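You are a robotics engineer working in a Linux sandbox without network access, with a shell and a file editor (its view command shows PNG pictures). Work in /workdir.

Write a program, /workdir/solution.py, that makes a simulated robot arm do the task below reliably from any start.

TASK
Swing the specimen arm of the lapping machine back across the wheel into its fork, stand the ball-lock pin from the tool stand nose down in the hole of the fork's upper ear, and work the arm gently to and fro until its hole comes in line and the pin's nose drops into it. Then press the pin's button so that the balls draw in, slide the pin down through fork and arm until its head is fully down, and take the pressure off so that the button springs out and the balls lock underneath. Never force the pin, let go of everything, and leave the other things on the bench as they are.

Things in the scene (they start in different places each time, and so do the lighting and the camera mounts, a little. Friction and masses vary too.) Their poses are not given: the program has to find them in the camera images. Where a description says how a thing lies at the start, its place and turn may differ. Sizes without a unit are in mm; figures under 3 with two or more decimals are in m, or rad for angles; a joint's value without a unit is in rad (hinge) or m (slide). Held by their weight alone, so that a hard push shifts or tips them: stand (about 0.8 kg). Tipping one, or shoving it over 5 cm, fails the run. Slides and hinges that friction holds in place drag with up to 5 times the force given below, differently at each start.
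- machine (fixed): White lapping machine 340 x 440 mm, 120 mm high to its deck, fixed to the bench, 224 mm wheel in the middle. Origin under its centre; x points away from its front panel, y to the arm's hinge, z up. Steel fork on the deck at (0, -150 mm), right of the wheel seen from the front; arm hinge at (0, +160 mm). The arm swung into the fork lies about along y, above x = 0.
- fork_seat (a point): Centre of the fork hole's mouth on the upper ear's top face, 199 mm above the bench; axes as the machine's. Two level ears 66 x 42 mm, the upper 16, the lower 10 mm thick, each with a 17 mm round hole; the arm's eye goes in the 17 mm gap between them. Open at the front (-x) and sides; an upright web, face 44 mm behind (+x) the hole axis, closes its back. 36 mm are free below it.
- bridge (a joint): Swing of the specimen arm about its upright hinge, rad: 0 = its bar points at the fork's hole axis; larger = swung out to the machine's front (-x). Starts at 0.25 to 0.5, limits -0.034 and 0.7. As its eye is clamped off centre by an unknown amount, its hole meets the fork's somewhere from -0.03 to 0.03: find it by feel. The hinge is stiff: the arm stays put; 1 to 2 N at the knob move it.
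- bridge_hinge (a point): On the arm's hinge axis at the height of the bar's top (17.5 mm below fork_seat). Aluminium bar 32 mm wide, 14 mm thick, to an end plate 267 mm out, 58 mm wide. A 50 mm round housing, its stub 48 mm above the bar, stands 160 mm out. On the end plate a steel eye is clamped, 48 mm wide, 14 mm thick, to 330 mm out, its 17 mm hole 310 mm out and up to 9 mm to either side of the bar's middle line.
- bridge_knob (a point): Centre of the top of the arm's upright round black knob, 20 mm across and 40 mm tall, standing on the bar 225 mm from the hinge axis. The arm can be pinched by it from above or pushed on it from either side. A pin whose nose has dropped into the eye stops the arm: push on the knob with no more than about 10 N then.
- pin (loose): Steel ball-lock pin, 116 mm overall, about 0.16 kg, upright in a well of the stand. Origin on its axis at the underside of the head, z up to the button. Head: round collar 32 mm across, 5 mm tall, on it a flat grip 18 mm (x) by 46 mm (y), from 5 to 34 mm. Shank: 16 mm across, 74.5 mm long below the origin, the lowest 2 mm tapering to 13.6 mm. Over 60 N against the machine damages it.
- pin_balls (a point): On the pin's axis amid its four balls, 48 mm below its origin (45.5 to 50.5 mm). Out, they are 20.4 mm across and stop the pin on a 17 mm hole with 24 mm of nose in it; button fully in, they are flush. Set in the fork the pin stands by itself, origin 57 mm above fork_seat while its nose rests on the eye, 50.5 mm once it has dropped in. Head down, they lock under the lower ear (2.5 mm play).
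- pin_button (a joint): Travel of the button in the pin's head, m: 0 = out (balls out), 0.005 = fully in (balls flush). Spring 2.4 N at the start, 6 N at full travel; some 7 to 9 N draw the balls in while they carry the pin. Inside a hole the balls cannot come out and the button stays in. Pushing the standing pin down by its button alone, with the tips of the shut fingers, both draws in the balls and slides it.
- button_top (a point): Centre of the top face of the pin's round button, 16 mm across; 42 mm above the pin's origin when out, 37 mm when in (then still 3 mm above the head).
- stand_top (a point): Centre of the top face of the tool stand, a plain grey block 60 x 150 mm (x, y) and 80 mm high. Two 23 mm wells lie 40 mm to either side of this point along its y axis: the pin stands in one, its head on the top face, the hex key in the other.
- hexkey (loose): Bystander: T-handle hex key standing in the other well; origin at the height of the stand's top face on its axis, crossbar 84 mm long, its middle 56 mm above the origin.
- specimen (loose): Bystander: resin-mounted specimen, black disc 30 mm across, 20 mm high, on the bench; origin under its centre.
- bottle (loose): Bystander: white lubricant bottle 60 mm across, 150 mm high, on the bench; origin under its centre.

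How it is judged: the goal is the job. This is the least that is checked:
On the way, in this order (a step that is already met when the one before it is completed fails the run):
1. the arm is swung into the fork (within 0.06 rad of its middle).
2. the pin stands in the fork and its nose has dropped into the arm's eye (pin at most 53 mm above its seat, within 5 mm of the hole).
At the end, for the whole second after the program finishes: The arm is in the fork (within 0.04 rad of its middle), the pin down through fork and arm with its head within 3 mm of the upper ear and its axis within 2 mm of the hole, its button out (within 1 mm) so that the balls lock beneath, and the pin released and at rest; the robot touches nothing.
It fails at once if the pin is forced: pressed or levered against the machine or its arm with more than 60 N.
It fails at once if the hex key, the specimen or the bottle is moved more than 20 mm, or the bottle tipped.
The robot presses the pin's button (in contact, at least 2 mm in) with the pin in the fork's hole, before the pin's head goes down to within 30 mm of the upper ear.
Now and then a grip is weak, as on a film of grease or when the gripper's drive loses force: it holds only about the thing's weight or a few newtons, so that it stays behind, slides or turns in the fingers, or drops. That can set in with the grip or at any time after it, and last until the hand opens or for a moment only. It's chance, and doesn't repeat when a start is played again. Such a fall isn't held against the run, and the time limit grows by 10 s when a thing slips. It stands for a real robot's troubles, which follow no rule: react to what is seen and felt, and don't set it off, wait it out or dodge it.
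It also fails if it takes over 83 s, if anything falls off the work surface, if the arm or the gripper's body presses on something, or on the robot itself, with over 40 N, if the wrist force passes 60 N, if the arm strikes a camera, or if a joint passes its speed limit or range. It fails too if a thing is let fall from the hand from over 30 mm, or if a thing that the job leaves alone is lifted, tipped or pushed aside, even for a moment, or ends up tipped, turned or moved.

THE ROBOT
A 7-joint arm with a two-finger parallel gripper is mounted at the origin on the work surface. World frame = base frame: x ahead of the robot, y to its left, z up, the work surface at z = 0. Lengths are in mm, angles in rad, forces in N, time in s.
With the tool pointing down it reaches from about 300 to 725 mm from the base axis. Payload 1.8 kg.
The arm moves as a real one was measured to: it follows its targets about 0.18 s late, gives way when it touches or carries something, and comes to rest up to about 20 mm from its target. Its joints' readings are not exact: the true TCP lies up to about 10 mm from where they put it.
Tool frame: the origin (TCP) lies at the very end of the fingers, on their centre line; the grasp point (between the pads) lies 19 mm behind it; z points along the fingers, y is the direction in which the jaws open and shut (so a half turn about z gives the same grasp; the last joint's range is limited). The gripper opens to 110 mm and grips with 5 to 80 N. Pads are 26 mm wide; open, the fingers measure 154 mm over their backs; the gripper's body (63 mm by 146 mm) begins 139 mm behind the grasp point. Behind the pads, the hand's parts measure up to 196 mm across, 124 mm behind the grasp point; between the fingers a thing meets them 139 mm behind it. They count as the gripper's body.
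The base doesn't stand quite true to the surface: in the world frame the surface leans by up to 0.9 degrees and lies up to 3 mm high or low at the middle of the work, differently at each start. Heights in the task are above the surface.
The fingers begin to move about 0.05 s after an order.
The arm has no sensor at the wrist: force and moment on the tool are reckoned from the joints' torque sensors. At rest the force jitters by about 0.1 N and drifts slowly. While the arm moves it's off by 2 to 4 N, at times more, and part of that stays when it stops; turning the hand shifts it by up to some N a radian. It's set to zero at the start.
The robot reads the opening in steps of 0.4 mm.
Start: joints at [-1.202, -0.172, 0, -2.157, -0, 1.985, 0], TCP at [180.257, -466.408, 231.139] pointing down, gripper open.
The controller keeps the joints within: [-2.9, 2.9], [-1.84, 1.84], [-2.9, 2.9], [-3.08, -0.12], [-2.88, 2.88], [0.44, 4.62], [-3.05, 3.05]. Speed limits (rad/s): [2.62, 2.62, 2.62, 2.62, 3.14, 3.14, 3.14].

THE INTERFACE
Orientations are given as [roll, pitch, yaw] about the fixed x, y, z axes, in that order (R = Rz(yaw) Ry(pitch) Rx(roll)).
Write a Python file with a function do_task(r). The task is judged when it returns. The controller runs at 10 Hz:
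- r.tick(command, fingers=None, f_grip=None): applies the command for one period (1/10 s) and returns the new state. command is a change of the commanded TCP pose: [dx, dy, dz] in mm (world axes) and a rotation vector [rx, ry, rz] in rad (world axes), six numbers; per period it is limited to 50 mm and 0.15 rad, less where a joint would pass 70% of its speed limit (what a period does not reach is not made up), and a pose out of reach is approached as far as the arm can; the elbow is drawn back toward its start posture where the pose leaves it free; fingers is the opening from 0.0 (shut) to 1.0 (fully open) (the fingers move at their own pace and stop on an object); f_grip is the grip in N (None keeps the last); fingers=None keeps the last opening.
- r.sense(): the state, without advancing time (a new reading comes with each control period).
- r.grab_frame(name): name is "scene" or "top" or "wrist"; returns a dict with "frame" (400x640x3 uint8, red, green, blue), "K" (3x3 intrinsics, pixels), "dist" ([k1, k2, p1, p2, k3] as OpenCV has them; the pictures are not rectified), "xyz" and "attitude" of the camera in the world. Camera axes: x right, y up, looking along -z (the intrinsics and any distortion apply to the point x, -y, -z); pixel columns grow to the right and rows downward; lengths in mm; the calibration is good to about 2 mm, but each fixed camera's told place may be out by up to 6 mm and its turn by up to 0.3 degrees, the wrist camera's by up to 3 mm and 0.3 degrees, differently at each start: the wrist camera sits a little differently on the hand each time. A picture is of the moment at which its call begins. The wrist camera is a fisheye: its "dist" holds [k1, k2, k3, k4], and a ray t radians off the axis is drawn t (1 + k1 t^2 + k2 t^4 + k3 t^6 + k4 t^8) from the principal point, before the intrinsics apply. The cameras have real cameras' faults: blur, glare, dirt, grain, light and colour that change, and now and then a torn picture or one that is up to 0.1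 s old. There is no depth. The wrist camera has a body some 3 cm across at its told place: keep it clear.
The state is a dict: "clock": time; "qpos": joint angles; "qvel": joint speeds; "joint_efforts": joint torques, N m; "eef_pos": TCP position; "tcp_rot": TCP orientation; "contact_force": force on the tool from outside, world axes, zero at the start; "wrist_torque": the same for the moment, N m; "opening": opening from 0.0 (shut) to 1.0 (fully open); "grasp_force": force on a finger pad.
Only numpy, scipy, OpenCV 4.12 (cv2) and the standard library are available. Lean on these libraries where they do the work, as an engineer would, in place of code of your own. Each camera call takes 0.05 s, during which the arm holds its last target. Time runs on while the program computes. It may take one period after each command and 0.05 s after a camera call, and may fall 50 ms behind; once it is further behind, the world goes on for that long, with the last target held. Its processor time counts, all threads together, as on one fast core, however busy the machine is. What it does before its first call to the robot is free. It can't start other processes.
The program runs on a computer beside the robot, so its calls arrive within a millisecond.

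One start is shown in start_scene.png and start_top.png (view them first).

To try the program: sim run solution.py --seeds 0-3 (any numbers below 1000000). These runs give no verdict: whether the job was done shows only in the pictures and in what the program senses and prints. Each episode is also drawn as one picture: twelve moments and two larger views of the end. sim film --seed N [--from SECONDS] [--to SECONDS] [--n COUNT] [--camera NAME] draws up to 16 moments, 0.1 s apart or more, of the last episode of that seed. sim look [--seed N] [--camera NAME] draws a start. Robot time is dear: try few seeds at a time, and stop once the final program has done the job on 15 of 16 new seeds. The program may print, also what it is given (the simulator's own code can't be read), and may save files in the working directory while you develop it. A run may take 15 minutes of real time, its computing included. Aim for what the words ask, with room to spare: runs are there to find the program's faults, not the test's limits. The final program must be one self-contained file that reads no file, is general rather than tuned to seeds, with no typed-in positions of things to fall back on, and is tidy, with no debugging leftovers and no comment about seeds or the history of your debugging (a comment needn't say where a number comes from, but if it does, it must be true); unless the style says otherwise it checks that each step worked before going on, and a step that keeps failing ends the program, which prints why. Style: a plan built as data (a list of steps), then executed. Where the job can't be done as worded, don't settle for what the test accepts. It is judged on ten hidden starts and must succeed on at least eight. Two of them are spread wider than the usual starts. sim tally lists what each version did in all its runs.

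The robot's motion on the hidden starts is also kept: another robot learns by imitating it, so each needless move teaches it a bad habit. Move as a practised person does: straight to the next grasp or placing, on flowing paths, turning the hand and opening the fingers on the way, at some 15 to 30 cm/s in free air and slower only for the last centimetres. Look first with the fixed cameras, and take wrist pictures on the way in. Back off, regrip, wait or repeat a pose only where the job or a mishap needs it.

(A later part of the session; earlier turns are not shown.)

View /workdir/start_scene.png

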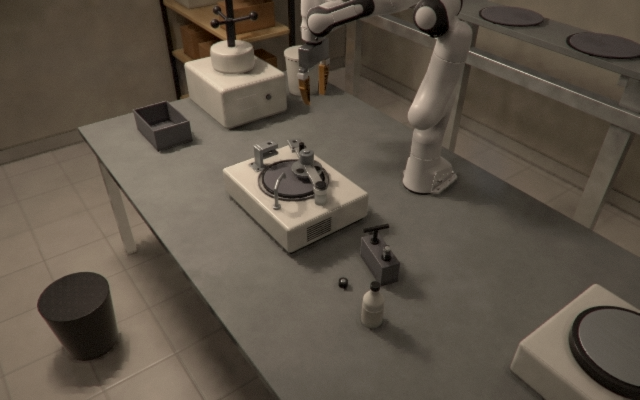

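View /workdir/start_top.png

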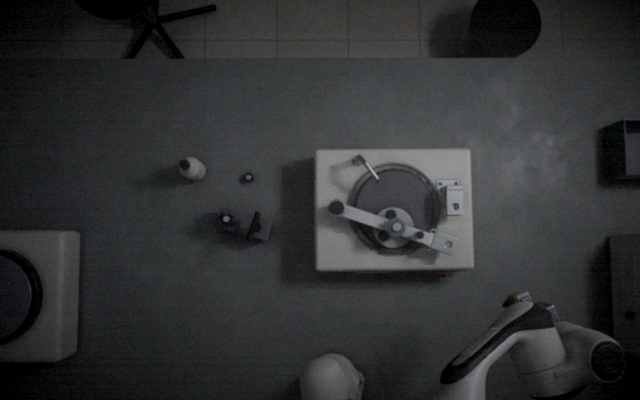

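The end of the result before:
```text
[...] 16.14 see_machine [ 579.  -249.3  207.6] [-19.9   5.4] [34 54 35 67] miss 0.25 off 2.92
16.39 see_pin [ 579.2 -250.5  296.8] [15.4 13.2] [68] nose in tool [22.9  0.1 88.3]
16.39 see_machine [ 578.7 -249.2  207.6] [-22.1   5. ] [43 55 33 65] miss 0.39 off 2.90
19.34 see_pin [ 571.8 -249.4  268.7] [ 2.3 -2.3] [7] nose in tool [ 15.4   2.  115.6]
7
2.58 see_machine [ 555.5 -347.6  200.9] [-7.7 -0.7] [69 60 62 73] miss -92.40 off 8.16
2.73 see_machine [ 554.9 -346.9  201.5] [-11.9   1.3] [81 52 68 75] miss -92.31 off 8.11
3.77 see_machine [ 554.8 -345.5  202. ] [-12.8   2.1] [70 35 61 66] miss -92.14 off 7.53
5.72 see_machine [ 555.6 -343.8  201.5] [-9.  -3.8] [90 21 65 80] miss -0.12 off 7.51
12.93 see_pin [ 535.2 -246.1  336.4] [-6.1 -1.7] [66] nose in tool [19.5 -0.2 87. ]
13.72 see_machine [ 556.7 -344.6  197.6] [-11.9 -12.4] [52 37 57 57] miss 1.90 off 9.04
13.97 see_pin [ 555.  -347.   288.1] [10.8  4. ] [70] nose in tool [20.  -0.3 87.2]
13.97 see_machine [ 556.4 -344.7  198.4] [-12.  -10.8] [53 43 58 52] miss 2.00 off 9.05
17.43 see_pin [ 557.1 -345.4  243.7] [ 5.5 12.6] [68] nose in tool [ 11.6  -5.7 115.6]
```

```bash
cd /workdir; mkdir -p d/b; cp d/r?.pkl d/b/; python3 show.py t 4 14.9 17; python3 show.py t 1 5.3 9; python3 show.py t 6 17 18.9;  python3 show.py t 5 16.2 18.6; python3 show.py i 4 14 17.2
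```

View /workdir/o.png

```text
14.97 carry [ 546.4 -144.4  302.3] c [2.5 1.  2.9] e [ 0.1  1.9 -0.9] F [ 1.6 -0.  -1.8] 15.8 51
15.07 stand [ 546.7 -143.6  301.8] c [-0.2  1.3  5.6] e [-0.1  1.5 -0.5] F [ 1.  -0.4 -1.6] 15.8 51
15.18 stand [ 546.9 -142.9  301.7] c [-2.  -0.   2.5] e [-0.3  0.6 -0.4] F [ 1.1 -0.3 -1.7] 15.8 51
15.28 stand [ 546.9 -142.9  301.1] c [-2.3 -0.8  0.2] e [-0.4 -0.  -0.6] F [ 1.4 -0.4 -1.8] 15.8 51
15.38 stand [ 546.8 -143.2  299.3] c [-2.2 -0.5  0.3] e [-0.3 -0.1 -1.3] F [ 0.8  0.2 -0.4] 15.8 51
15.47 stand [ 546.6 -143.7  296.7] c [-1.9  0.   0.3] e [-0.2  0.2 -1.5] F [ 0.9  1.  -1.4] 15.8 51
15.57 stand [ 546.4 -143.8  294.2] c [-1.6  0.4  0.4] e [ 0.1  0.7 -1.3] F [ 1.   0.7 -1.3] 15.8 51
15.68 stand [ 546.5 -143.6  291.7] c [-1.6  0.3  0.4] e [ 0.3  0.8 -1.3] F [ 0.8  0.8 -0.8] 15.8 51
15.78 stand [ 546.6 -143.3  289.2] c [-1.8 -0.2  0.4] e [ 0.3  0.6 -1.3] F [ 0.5  1.1 -0.4] 15.8 51
15.88 stand [ 546.8 -143.   287.1] c [-2.  -0.5 -0. ] e [ 0.1  0.3 -1.3] F [-0.1  0.7  5.3] 15.8 51
15.97 stand [ 546.9 -143.1  287.2] c [-2.3 -0.5 -2.6] e [-0.1  0.  -1.7] F [-0.2  0.9  1.8] 15.8 51
16.07 stand [ 546.7 -143.1  287.1] c [-2.8 -0.6 -5. ] e [-0.3  0.1 -4.3] F [-0.   0.8  3.3] 15.8 51
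16.18 stand [ 546.6 -143.1  287.1] c [-3.2 -0.9 -7.5] e [-0.3  0.1 -6.7] F [-0.5  0.6  4.3] 15.8 51
16.27 stand [ 546.5 -143.1  287. ] c [-3.7 -1.1 -9.9] e [-0.3  0.1 -9.2] F [-0.6  0.4  5.1] 15.8 51
16.38 stand [ 546.4 -143.1  287. ] c [1.4 0.  7.6] e [0. 0. 0.] F [-0.5  0.1  4.6] 15.8 51
16.48 stand [ 546.4 -142.9  287.3] c [ 2.6 -0.5  7.1] e [ 0. -0. -0.] F [-0.2  0.5 -0.3] 15.8 51
16.57 stand [ 546.3 -142.5  287.3] c [ 0.  -0.2 11.2] e [ 0.  -0.  -0.3] F [ 0.6  1.3 -0.8] 15.8 51
16.68 stand [ 546.7 -142.1  287.7] c [ 1.5 -1.6 13.2] e [ 0.1 -0.3 -0.2] F [ 0.6  0.9 -1.8] 15.8 51
16.77 stand [ 547.6 -142.1  289.6] c [ 3.9  4.  17.8] e [-0.3 -0.6 -0. ] F [ 0.5  0.9 -2.5] 15.8 51
16.88 stand [ 548.  -142.4  293.3] c [ 2.6  4.5 17.2] e [-1.4 -0.4 -0.1] F [-0.   0.1 -3.1] 15.8 51
16.98 stand [ 547.7 -142.9  297.7] c [ 1.9  5.3 13.2] e [-1.9 -0.1 -0.4] F [-0.3  0.7 -2. ] 15.8 51
5.38 swing [ 624.9 -192.3  203.8] c [24.2  2.7 11.2] e [ 0.3 -1.7  0.9] F [-5.1  0.2 -1.3] 17.5 25
5.47 swing [ 627.9 -192.   203.8] c [21.9  2.2 10.8] e [-1.1 -1.9  0.9] F [-5.3 -0.2 -1.3] 17.5 25
5.58 swing [ 630.  -191.8  203.7] c [20.1  1.7 10.5] e [-2. -2.  1.] F [-5.1  0.2 -1. ] 17.5 25
5.67 swing [ 631.4 -191.6  203.7] c [18.7  1.3 10.4] e [-2.3 -2.1  1.1] F [-5.8  1.  -1.1] 17.5 25
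5.78 swing [ 632.1 -191.5  203.7] c [17.6  1.  10.3] e [-2.3 -2.1  1.1] F [-5.7  0.7 -0.7] 17.5 25
5.88 swing [ 632.5 -191.5  203.6] c [-0.5  1.   8.1] e [0. 0. 0.] F [-5.3  0.7 -0.1] 17.2 25
5.97 swing [ 632.3 -191.6  203.5] c [-2.7  1.6  6.2] e [-0.3 -0.   0. ] F [-4.7  1.9  0.6] 17.2 25
6.12 swing [ 632.1 -191.5  203.5] c [-0.7  0.9  6. ] e [-0.2  0.1  0.1] F [-1.5  0.9  0.3] 17.2 25
6.22 swing [ 632.1 -191.5  203.5] c [-1.1  1.7  6. ] e [-0.   0.   0.2] F [-1.6  1.1  0.1] 17.2 25
6.33 swing [ 632.1 -191.5  203.5] c [-1.5  1.7  5.9] e [-0.1  0.   0.2] F [-1.5  1.1 -0.2] 17.2 25
6.42 swing [ 632.1 -191.5  203.5] c [-1.7  0.9  5.8] e [-0.4 -0.   0.2] F [-1.5  1.1 -0.1] 17.2 25
6.53 swing [ 632.1 -191.5  203.5] c [-2.   0.8  5.6] e [-0.8 -0.1  0.2] F [-1.2  0.9 -0.1] 17.2 25
6.62 swing [ 632.1 -191.5  203.5] c [-2.7  0.6  5.5] e [-1.  -0.1  0.2] F [-1.   1.4  0.2] 17.2 25
6.72 swing [ 632.1 -191.6  203.5] c [-3.3  0.5  5.4] e [-1.1 -0.1  0.2] F [-1.   1.3  0.3] 17.2 25
6.83 swing [ 632.  -191.6  203.5] c [-3.9  0.4  5.3] e [-1.1 -0.1  0.2] F [-1.   1.5  0.3] 17.2 25
6.92 swing [ 632.  -191.6  203.5] c [-4.4  0.4  5.2] e [-1.1 -0.1  0.2] F [-0.8  1.6  0.2] 17.2 25
7.03 swing [ 632.  -191.6  203.5] c [-5.   0.3  5.1] e [-1.1 -0.1  0.2] F [-0.8  1.6  0.1] 17.2 25
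7.12 swing [ 632.  -191.6  203.5] c [-5.5  0.2  5. ] e [-1.1 -0.1  0.2] F [-0.4  1.6  0.2] 17.2 25
7.22 swing [ 632.  -191.6  203.5] c [-6.1  0.1  4.9] e [-1.1 -0.1  0.2] F [-0.2  1.5  0.1] 17.2 25
7.33 swing [ 632.  -191.6  203.5] c [-6.6  0.   4.8] e [-1.1 -0.1  0.2] F [-0.1  1.6  0.2] 17.2 25
7.42 swing [ 632.  -191.6  203.5] c [-7.1 -0.   4.7] e [-1.1 -0.1  0.2] F [-0.1  1.5  0. ] 17.2 25
7.53 swing [ 631.9 -191.6  203.5] c [-7.7 -0.1  4.6] e [-1.  -0.1  0.2] F [0.1 1.7 0. ] 17.2 25
7.62 swing [ 631.9 -191.6  203.5] c [-8.2 -0.2  4.5] e [-1.  -0.1  0.2] F [0.5 1.8 0.1] 17.2 25
7.72 swing [ 631.9 -191.6  203.5] c [-8.7 -0.3  4.4] e [-1.  -0.1  0.2] F [0.7 1.7 0. ] 17.2 25
7.83 swing [ 631.9 -191.6  203.4] c [-9.3 -0.4  4.3] e [-1.  -0.1  0.2] F [0.9 1.8 0.2] 17.2 25
7.92 swing [ 631.9 -191.6  203.4] c [-9.8 -0.4  4.2] e [-1.  -0.1  0.2] F [0.9 1.7 0.1] 17.2 25
8.03 swing [ 631.9 -191.6  203.4] c [-10.3  -0.5   4.1] e [-1.  -0.1  0.2] F [1.1 1.7 0. ] 17.2 25
8.12 swing [ 631.8 -191.6  203.4] c [-10.7  -0.6   4. ] e [-0.9 -0.   0.2] F [1.4 1.7 0.3] 17.2 25
8.22 swing [ 631.6 -191.6  203.4] c [-11.   -0.6   3.9] e [-0.9 -0.   0.2] F [1.3 1.9 0.5] 17.2 25
8.32 swing [ 631.4 -191.7  203.4] c [-11.2  -0.6   3.9] e [-0.7 -0.   0.2] F [1.5 1.8 0.6] 17.2 25
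8.43 swing [ 631.1 -191.7  203.4] c [-11.2  -0.6   3.9] e [-0.5  0.   0.2] F [1.3 1.7 0.3] 17.2 25
8.53 swing [ 630.9 -191.7  203.5] c [1.1 1.1 7. ] e [0. 0. 0.] F [ 0.9  1.8 -0.1] 17.2 25
8.62 swing [ 631.  -191.6  203.5] c [ 5.3 -0.2  7.5] e [ 0.2  0.  -0. ] F [ 0.1  0.3 -0.1] 17.2 25
8.78 swing [ 631.1 -191.7  203.6] c [4.6 0.3 6.1] e [ 0.1 -0.1 -0.1] F [-0.9  0.9 -0.8] 17.2 25
8.88 swing [ 631.2 -191.7  203.6] c [4.3 0.6 6.2] e [ 0.1 -0.1 -0.1] F [-2.3  1.3  0.5] 17.2 25
8.97 swing [ 631.1 -191.7  203.6] c [4.6 0.7 6.3] e [ 0.1 -0.  -0.1] F [-2.2  1.4 -0.3] 17.2 25
17.04 stand [ 578.4 -250.3  305.2] c [-1.1  1.3  4.1] e [0.  0.5 0. ] F [ 1.5 -2.9 -1.5] 15.8 38
17.14 stand [ 578.3 -250.2  304.8] c [-1.9  0.   1.6] e [-0.1 -0.  -0.6] F [ 1.8 -2.4 -1.2] 15.8 38
17.24 stand [ 577.9 -250.3  302.7] c [-1.6  0.   1.9] e [-0.1 -0.2 -1.5] F [ 0.9 -1.9 -1.1] 15.8 38
17.34 stand [ 577.5 -250.6  300. ] c [-1.1  0.3  2.2] e [ 0.3 -0.  -1.6] F [ 1.3 -1.2 -1.2] 15.8 38
17.44 stand [ 577.3 -250.8  297.3] c [-0.5  0.5  2.3] e [ 0.8  0.2 -1.2] F [ 1.  -1.3 -0.5] 15.8 38
17.54 stand [ 577.5 -250.7  294.8] c [-0.2  0.3  2. ] e [ 1.1  0.3 -1. ] F [ 0.9 -1.8 -0.9] 15.8 38
17.64 stand [ 577.8 -250.6  292.4] c [-0.9  0.3  2.3] e [ 0.9  0.3 -1. ] F [ 0.5 -1.4 -1.7] 15.8 38
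17.74 stand [ 578.1 -250.4  289.9] c [-1.2  0.1  2.3] e [ 0.5  0.2 -1. ] F [ 0.3 -1.9 -1.1] 15.8 38
17.84 stand [ 578.1 -250.3  287.4] c [-1.3 -0.1  2.4] e [ 0.2 -0.  -1. ] F [ 1.  -2.1 -1.6] 15.8 38
17.94 stand [ 578.3 -250.3  285.5] c [-0.6 -0.6  0.9] e [ 0.2 -0.1 -1. ] F [ 0.7 -1.5  2.1] 15.8 38
18.04 stand [ 578.7 -250.3  285.5] c [-1.1 -0.8 -1.8] e [-0.1 -0.1 -1.7] F [ 0.4 -1.7  1.9] 15.8 38
18.14 stand [ 579.  -250.3  285.4] c [-3.5 -0.1 -3.2] e [-0.7 -0.1 -4.2] F [ 0.1 -1.5  3.4] 15.8 38
18.24 stand [ 578.9 -250.2  285.4] c [-4.3 -0.2 -5.6] e [-1.1 -0.1 -6.6] F [ 0.4 -1.4  4. ] 15.8 38
18.34 stand [ 578.7 -250.2  285.3] c [-4.9 -0.3 -8.1] e [-1.2 -0.2 -9.1] F [ 0.4 -1.9  5.2] 15.8 38
18.44 stand [ 578.7 -250.2  285.2] c [ 3.  -0.9  9. ] e [0. 0. 0.] F [ 0.6 -1.7  4.5] 15.8 38
18.54 stand [ 578.6 -250.   285.6] c [1.  0.3 8.7] e [-0.1 -0.   0.1] F [ 0.9 -2.   0.1] 15.8 38
18.64 stand [ 578.7 -249.4  285.8] c [ 0.1 -0.6  3.3] e [ 0.  -0.  -0.3] F [ 0.7 -1.9  1.4] 24.9 0
18.74 stand [ 578.9 -248.8  286.3] c [-1.4 -0.9  2.4] e [ 0.  -0.8 -0.5] F [ 1.1 -2.2  0.7] 38.2 0
18.84 press [ 578.7 -248.9  286.1] c [1.  0.3 7.3] e [0. 0. 0.] F [ 0.7 -2.4  0.3] 39.9 0
16.29 stand [ 585.2 -303.1  294.3] c [ 3.7 -0.2  5.1] e [ 0.5  1.3 -1.6] F [ 2.3 -1.6 -1.9] 15.8 50
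16.39 stand [ 585.  -303.   292.9] c [ 1.6  0.3 10.4] e [1.  0.4 0.3] F [ 2.3 -2.7 -2.3] 15.8 50
16.49 stand [ 585.4 -302.6  292.9] c [ 1.5  0.8 11. ] e [1.2 0.3 1.8] F [ 2.9 -2.9 -1.9] 15.8 50
16.59 stand [ 585.8 -302.3  293.6] c [-0.2  0.2  9.7] e [ 0.8 -0.1  1.8] F [ 3.1 -2.1 -1.7] 15.8 50
16.69 stand [ 586.  -302.2  294.3] c [ 3.8 -4.  -0.2] e [ 0.2 -0.4  1.1] F [ 2.5 -1.5 -1.2] 15.8 50
16.79 stand [ 586.1 -302.6  293.7] c [ 4.6 -1.8 -1.4] e [ 0.  -0.5  0.2] F [ 2.3 -2.6 -0.1] 15.8 50
16.89 stand [ 585.8 -302.9  291.1] c [ 3.6 -2.7 -0.8] e [-0.2 -0.  -0.4] F [ 1.5 -2.3 -0.1] 15.8 50
16.99 stand [ 585.3 -302.8  288.1] c [ 4.3 -3.1 -0.5] e [0.1 0.3 0. ] F [ 1.9 -2.1 -0.8] 15.8 50
17.09 stand [ 585.1 -302.8  285.6] c [ 6.5 -1.3  0.2] e [0.7 0.1 0.7] F [ 1.  -2.4 -0.8] 15.8 50
17.19 stand [ 585.3 -302.7  283.2] c [8.4 1.2 0.8] e [0.9 0.1 0.8] F [ 1.9 -1.5 -0.7] 15.8 50
17.29 stand [ 585.9 -302.6  281.2] c [7.8 1.2 0.3] e [0.6 0.1 0.6] F [ 0.7 -1.2  2.4] 15.8 50
17.39 stand [ 586.6 -302.6  280.2] c [ 6.2  0.4 -1.4] e [-0.  -0.   0.2] F [ 1.9 -1.5 -0.7] 15.8 50
17.49 stand [ 587.  -302.1  277.8] c [ 5.3  1.  -1.1] e [-0.9  0.  -1.4] F [ 2.  -1.6 -1.6] 15.8 50
17.59 stand [ 587.  -301.9  274.9] c [ 5.2  0.4 -0.9] e [-1.4 -0.5 -1.5] F [ 2.3 -1.8 -1.9] 15.8 50
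17.69 stand [ 587.1 -302.   272.2] c [ 5.2  0.3 -0.7] e [-1.4 -0.7 -1.1] F [ 2.5 -1.8 -1.6] 15.8 50
17.79 stand [ 587.1 -302.   269.6] c [ 5.   0.3 -0.6] e [-1.5 -0.7 -0.9] F [ 2.9 -2.2 -1.5] 15.8 50
17.89 stand [ 587.2 -302.   267.1] c [ 4.8  0.2 -0.6] e [-1.6 -0.7 -0.8] F [ 3.3 -2.3 -2. ] 15.8 50
17.99 stand [ 587.2 -301.9  264.6] c [ 4.6  0.  -0.6] e [-1.6 -0.8 -0.8] F [ 4.2 -1.5 -1.8] 15.8 50
18.09 stand [ 587.2 -301.9  262.2] c [ 4.3 -0.1 -0.7] e [-1.7 -0.8 -0.8] F [ 3.4 -3.  -1.5] 15.8 50
18.19 stand [ 587.3 -301.9  259.9] c [ 4.  -0.2 -0.9] e [-1.8 -0.9 -0.9] F [ 2.2 -2.2 -0.6] 15.8 50
18.29 stand [ 587.3 -301.9  257.6] c [ 3.7 -0.3 -1.1] e [-1.9 -0.8 -1.1] F [ 2.3 -1.7  2. ] 15.8 50
18.39 stand [ 587.6 -302.2  257.4] c [ 1.  -1.   8.4] e [0. 0. 0.] F [ 1.4 -0.9  3.2] 15.8 50
18.49 stand [ 587.7 -302.   257.6] c [-3.5  1.5  8.5] e [-0.3  0.2  0.2] F [ 1.7 -1.5  0.9] 15.8 50
18.59 stand [ 587.6 -301.8  257.8] c [-4.2  1.1  3.6] e [-0.4  0.1 -0. ] F [ 2.3 -1.7  1.1] 24.9 0
```

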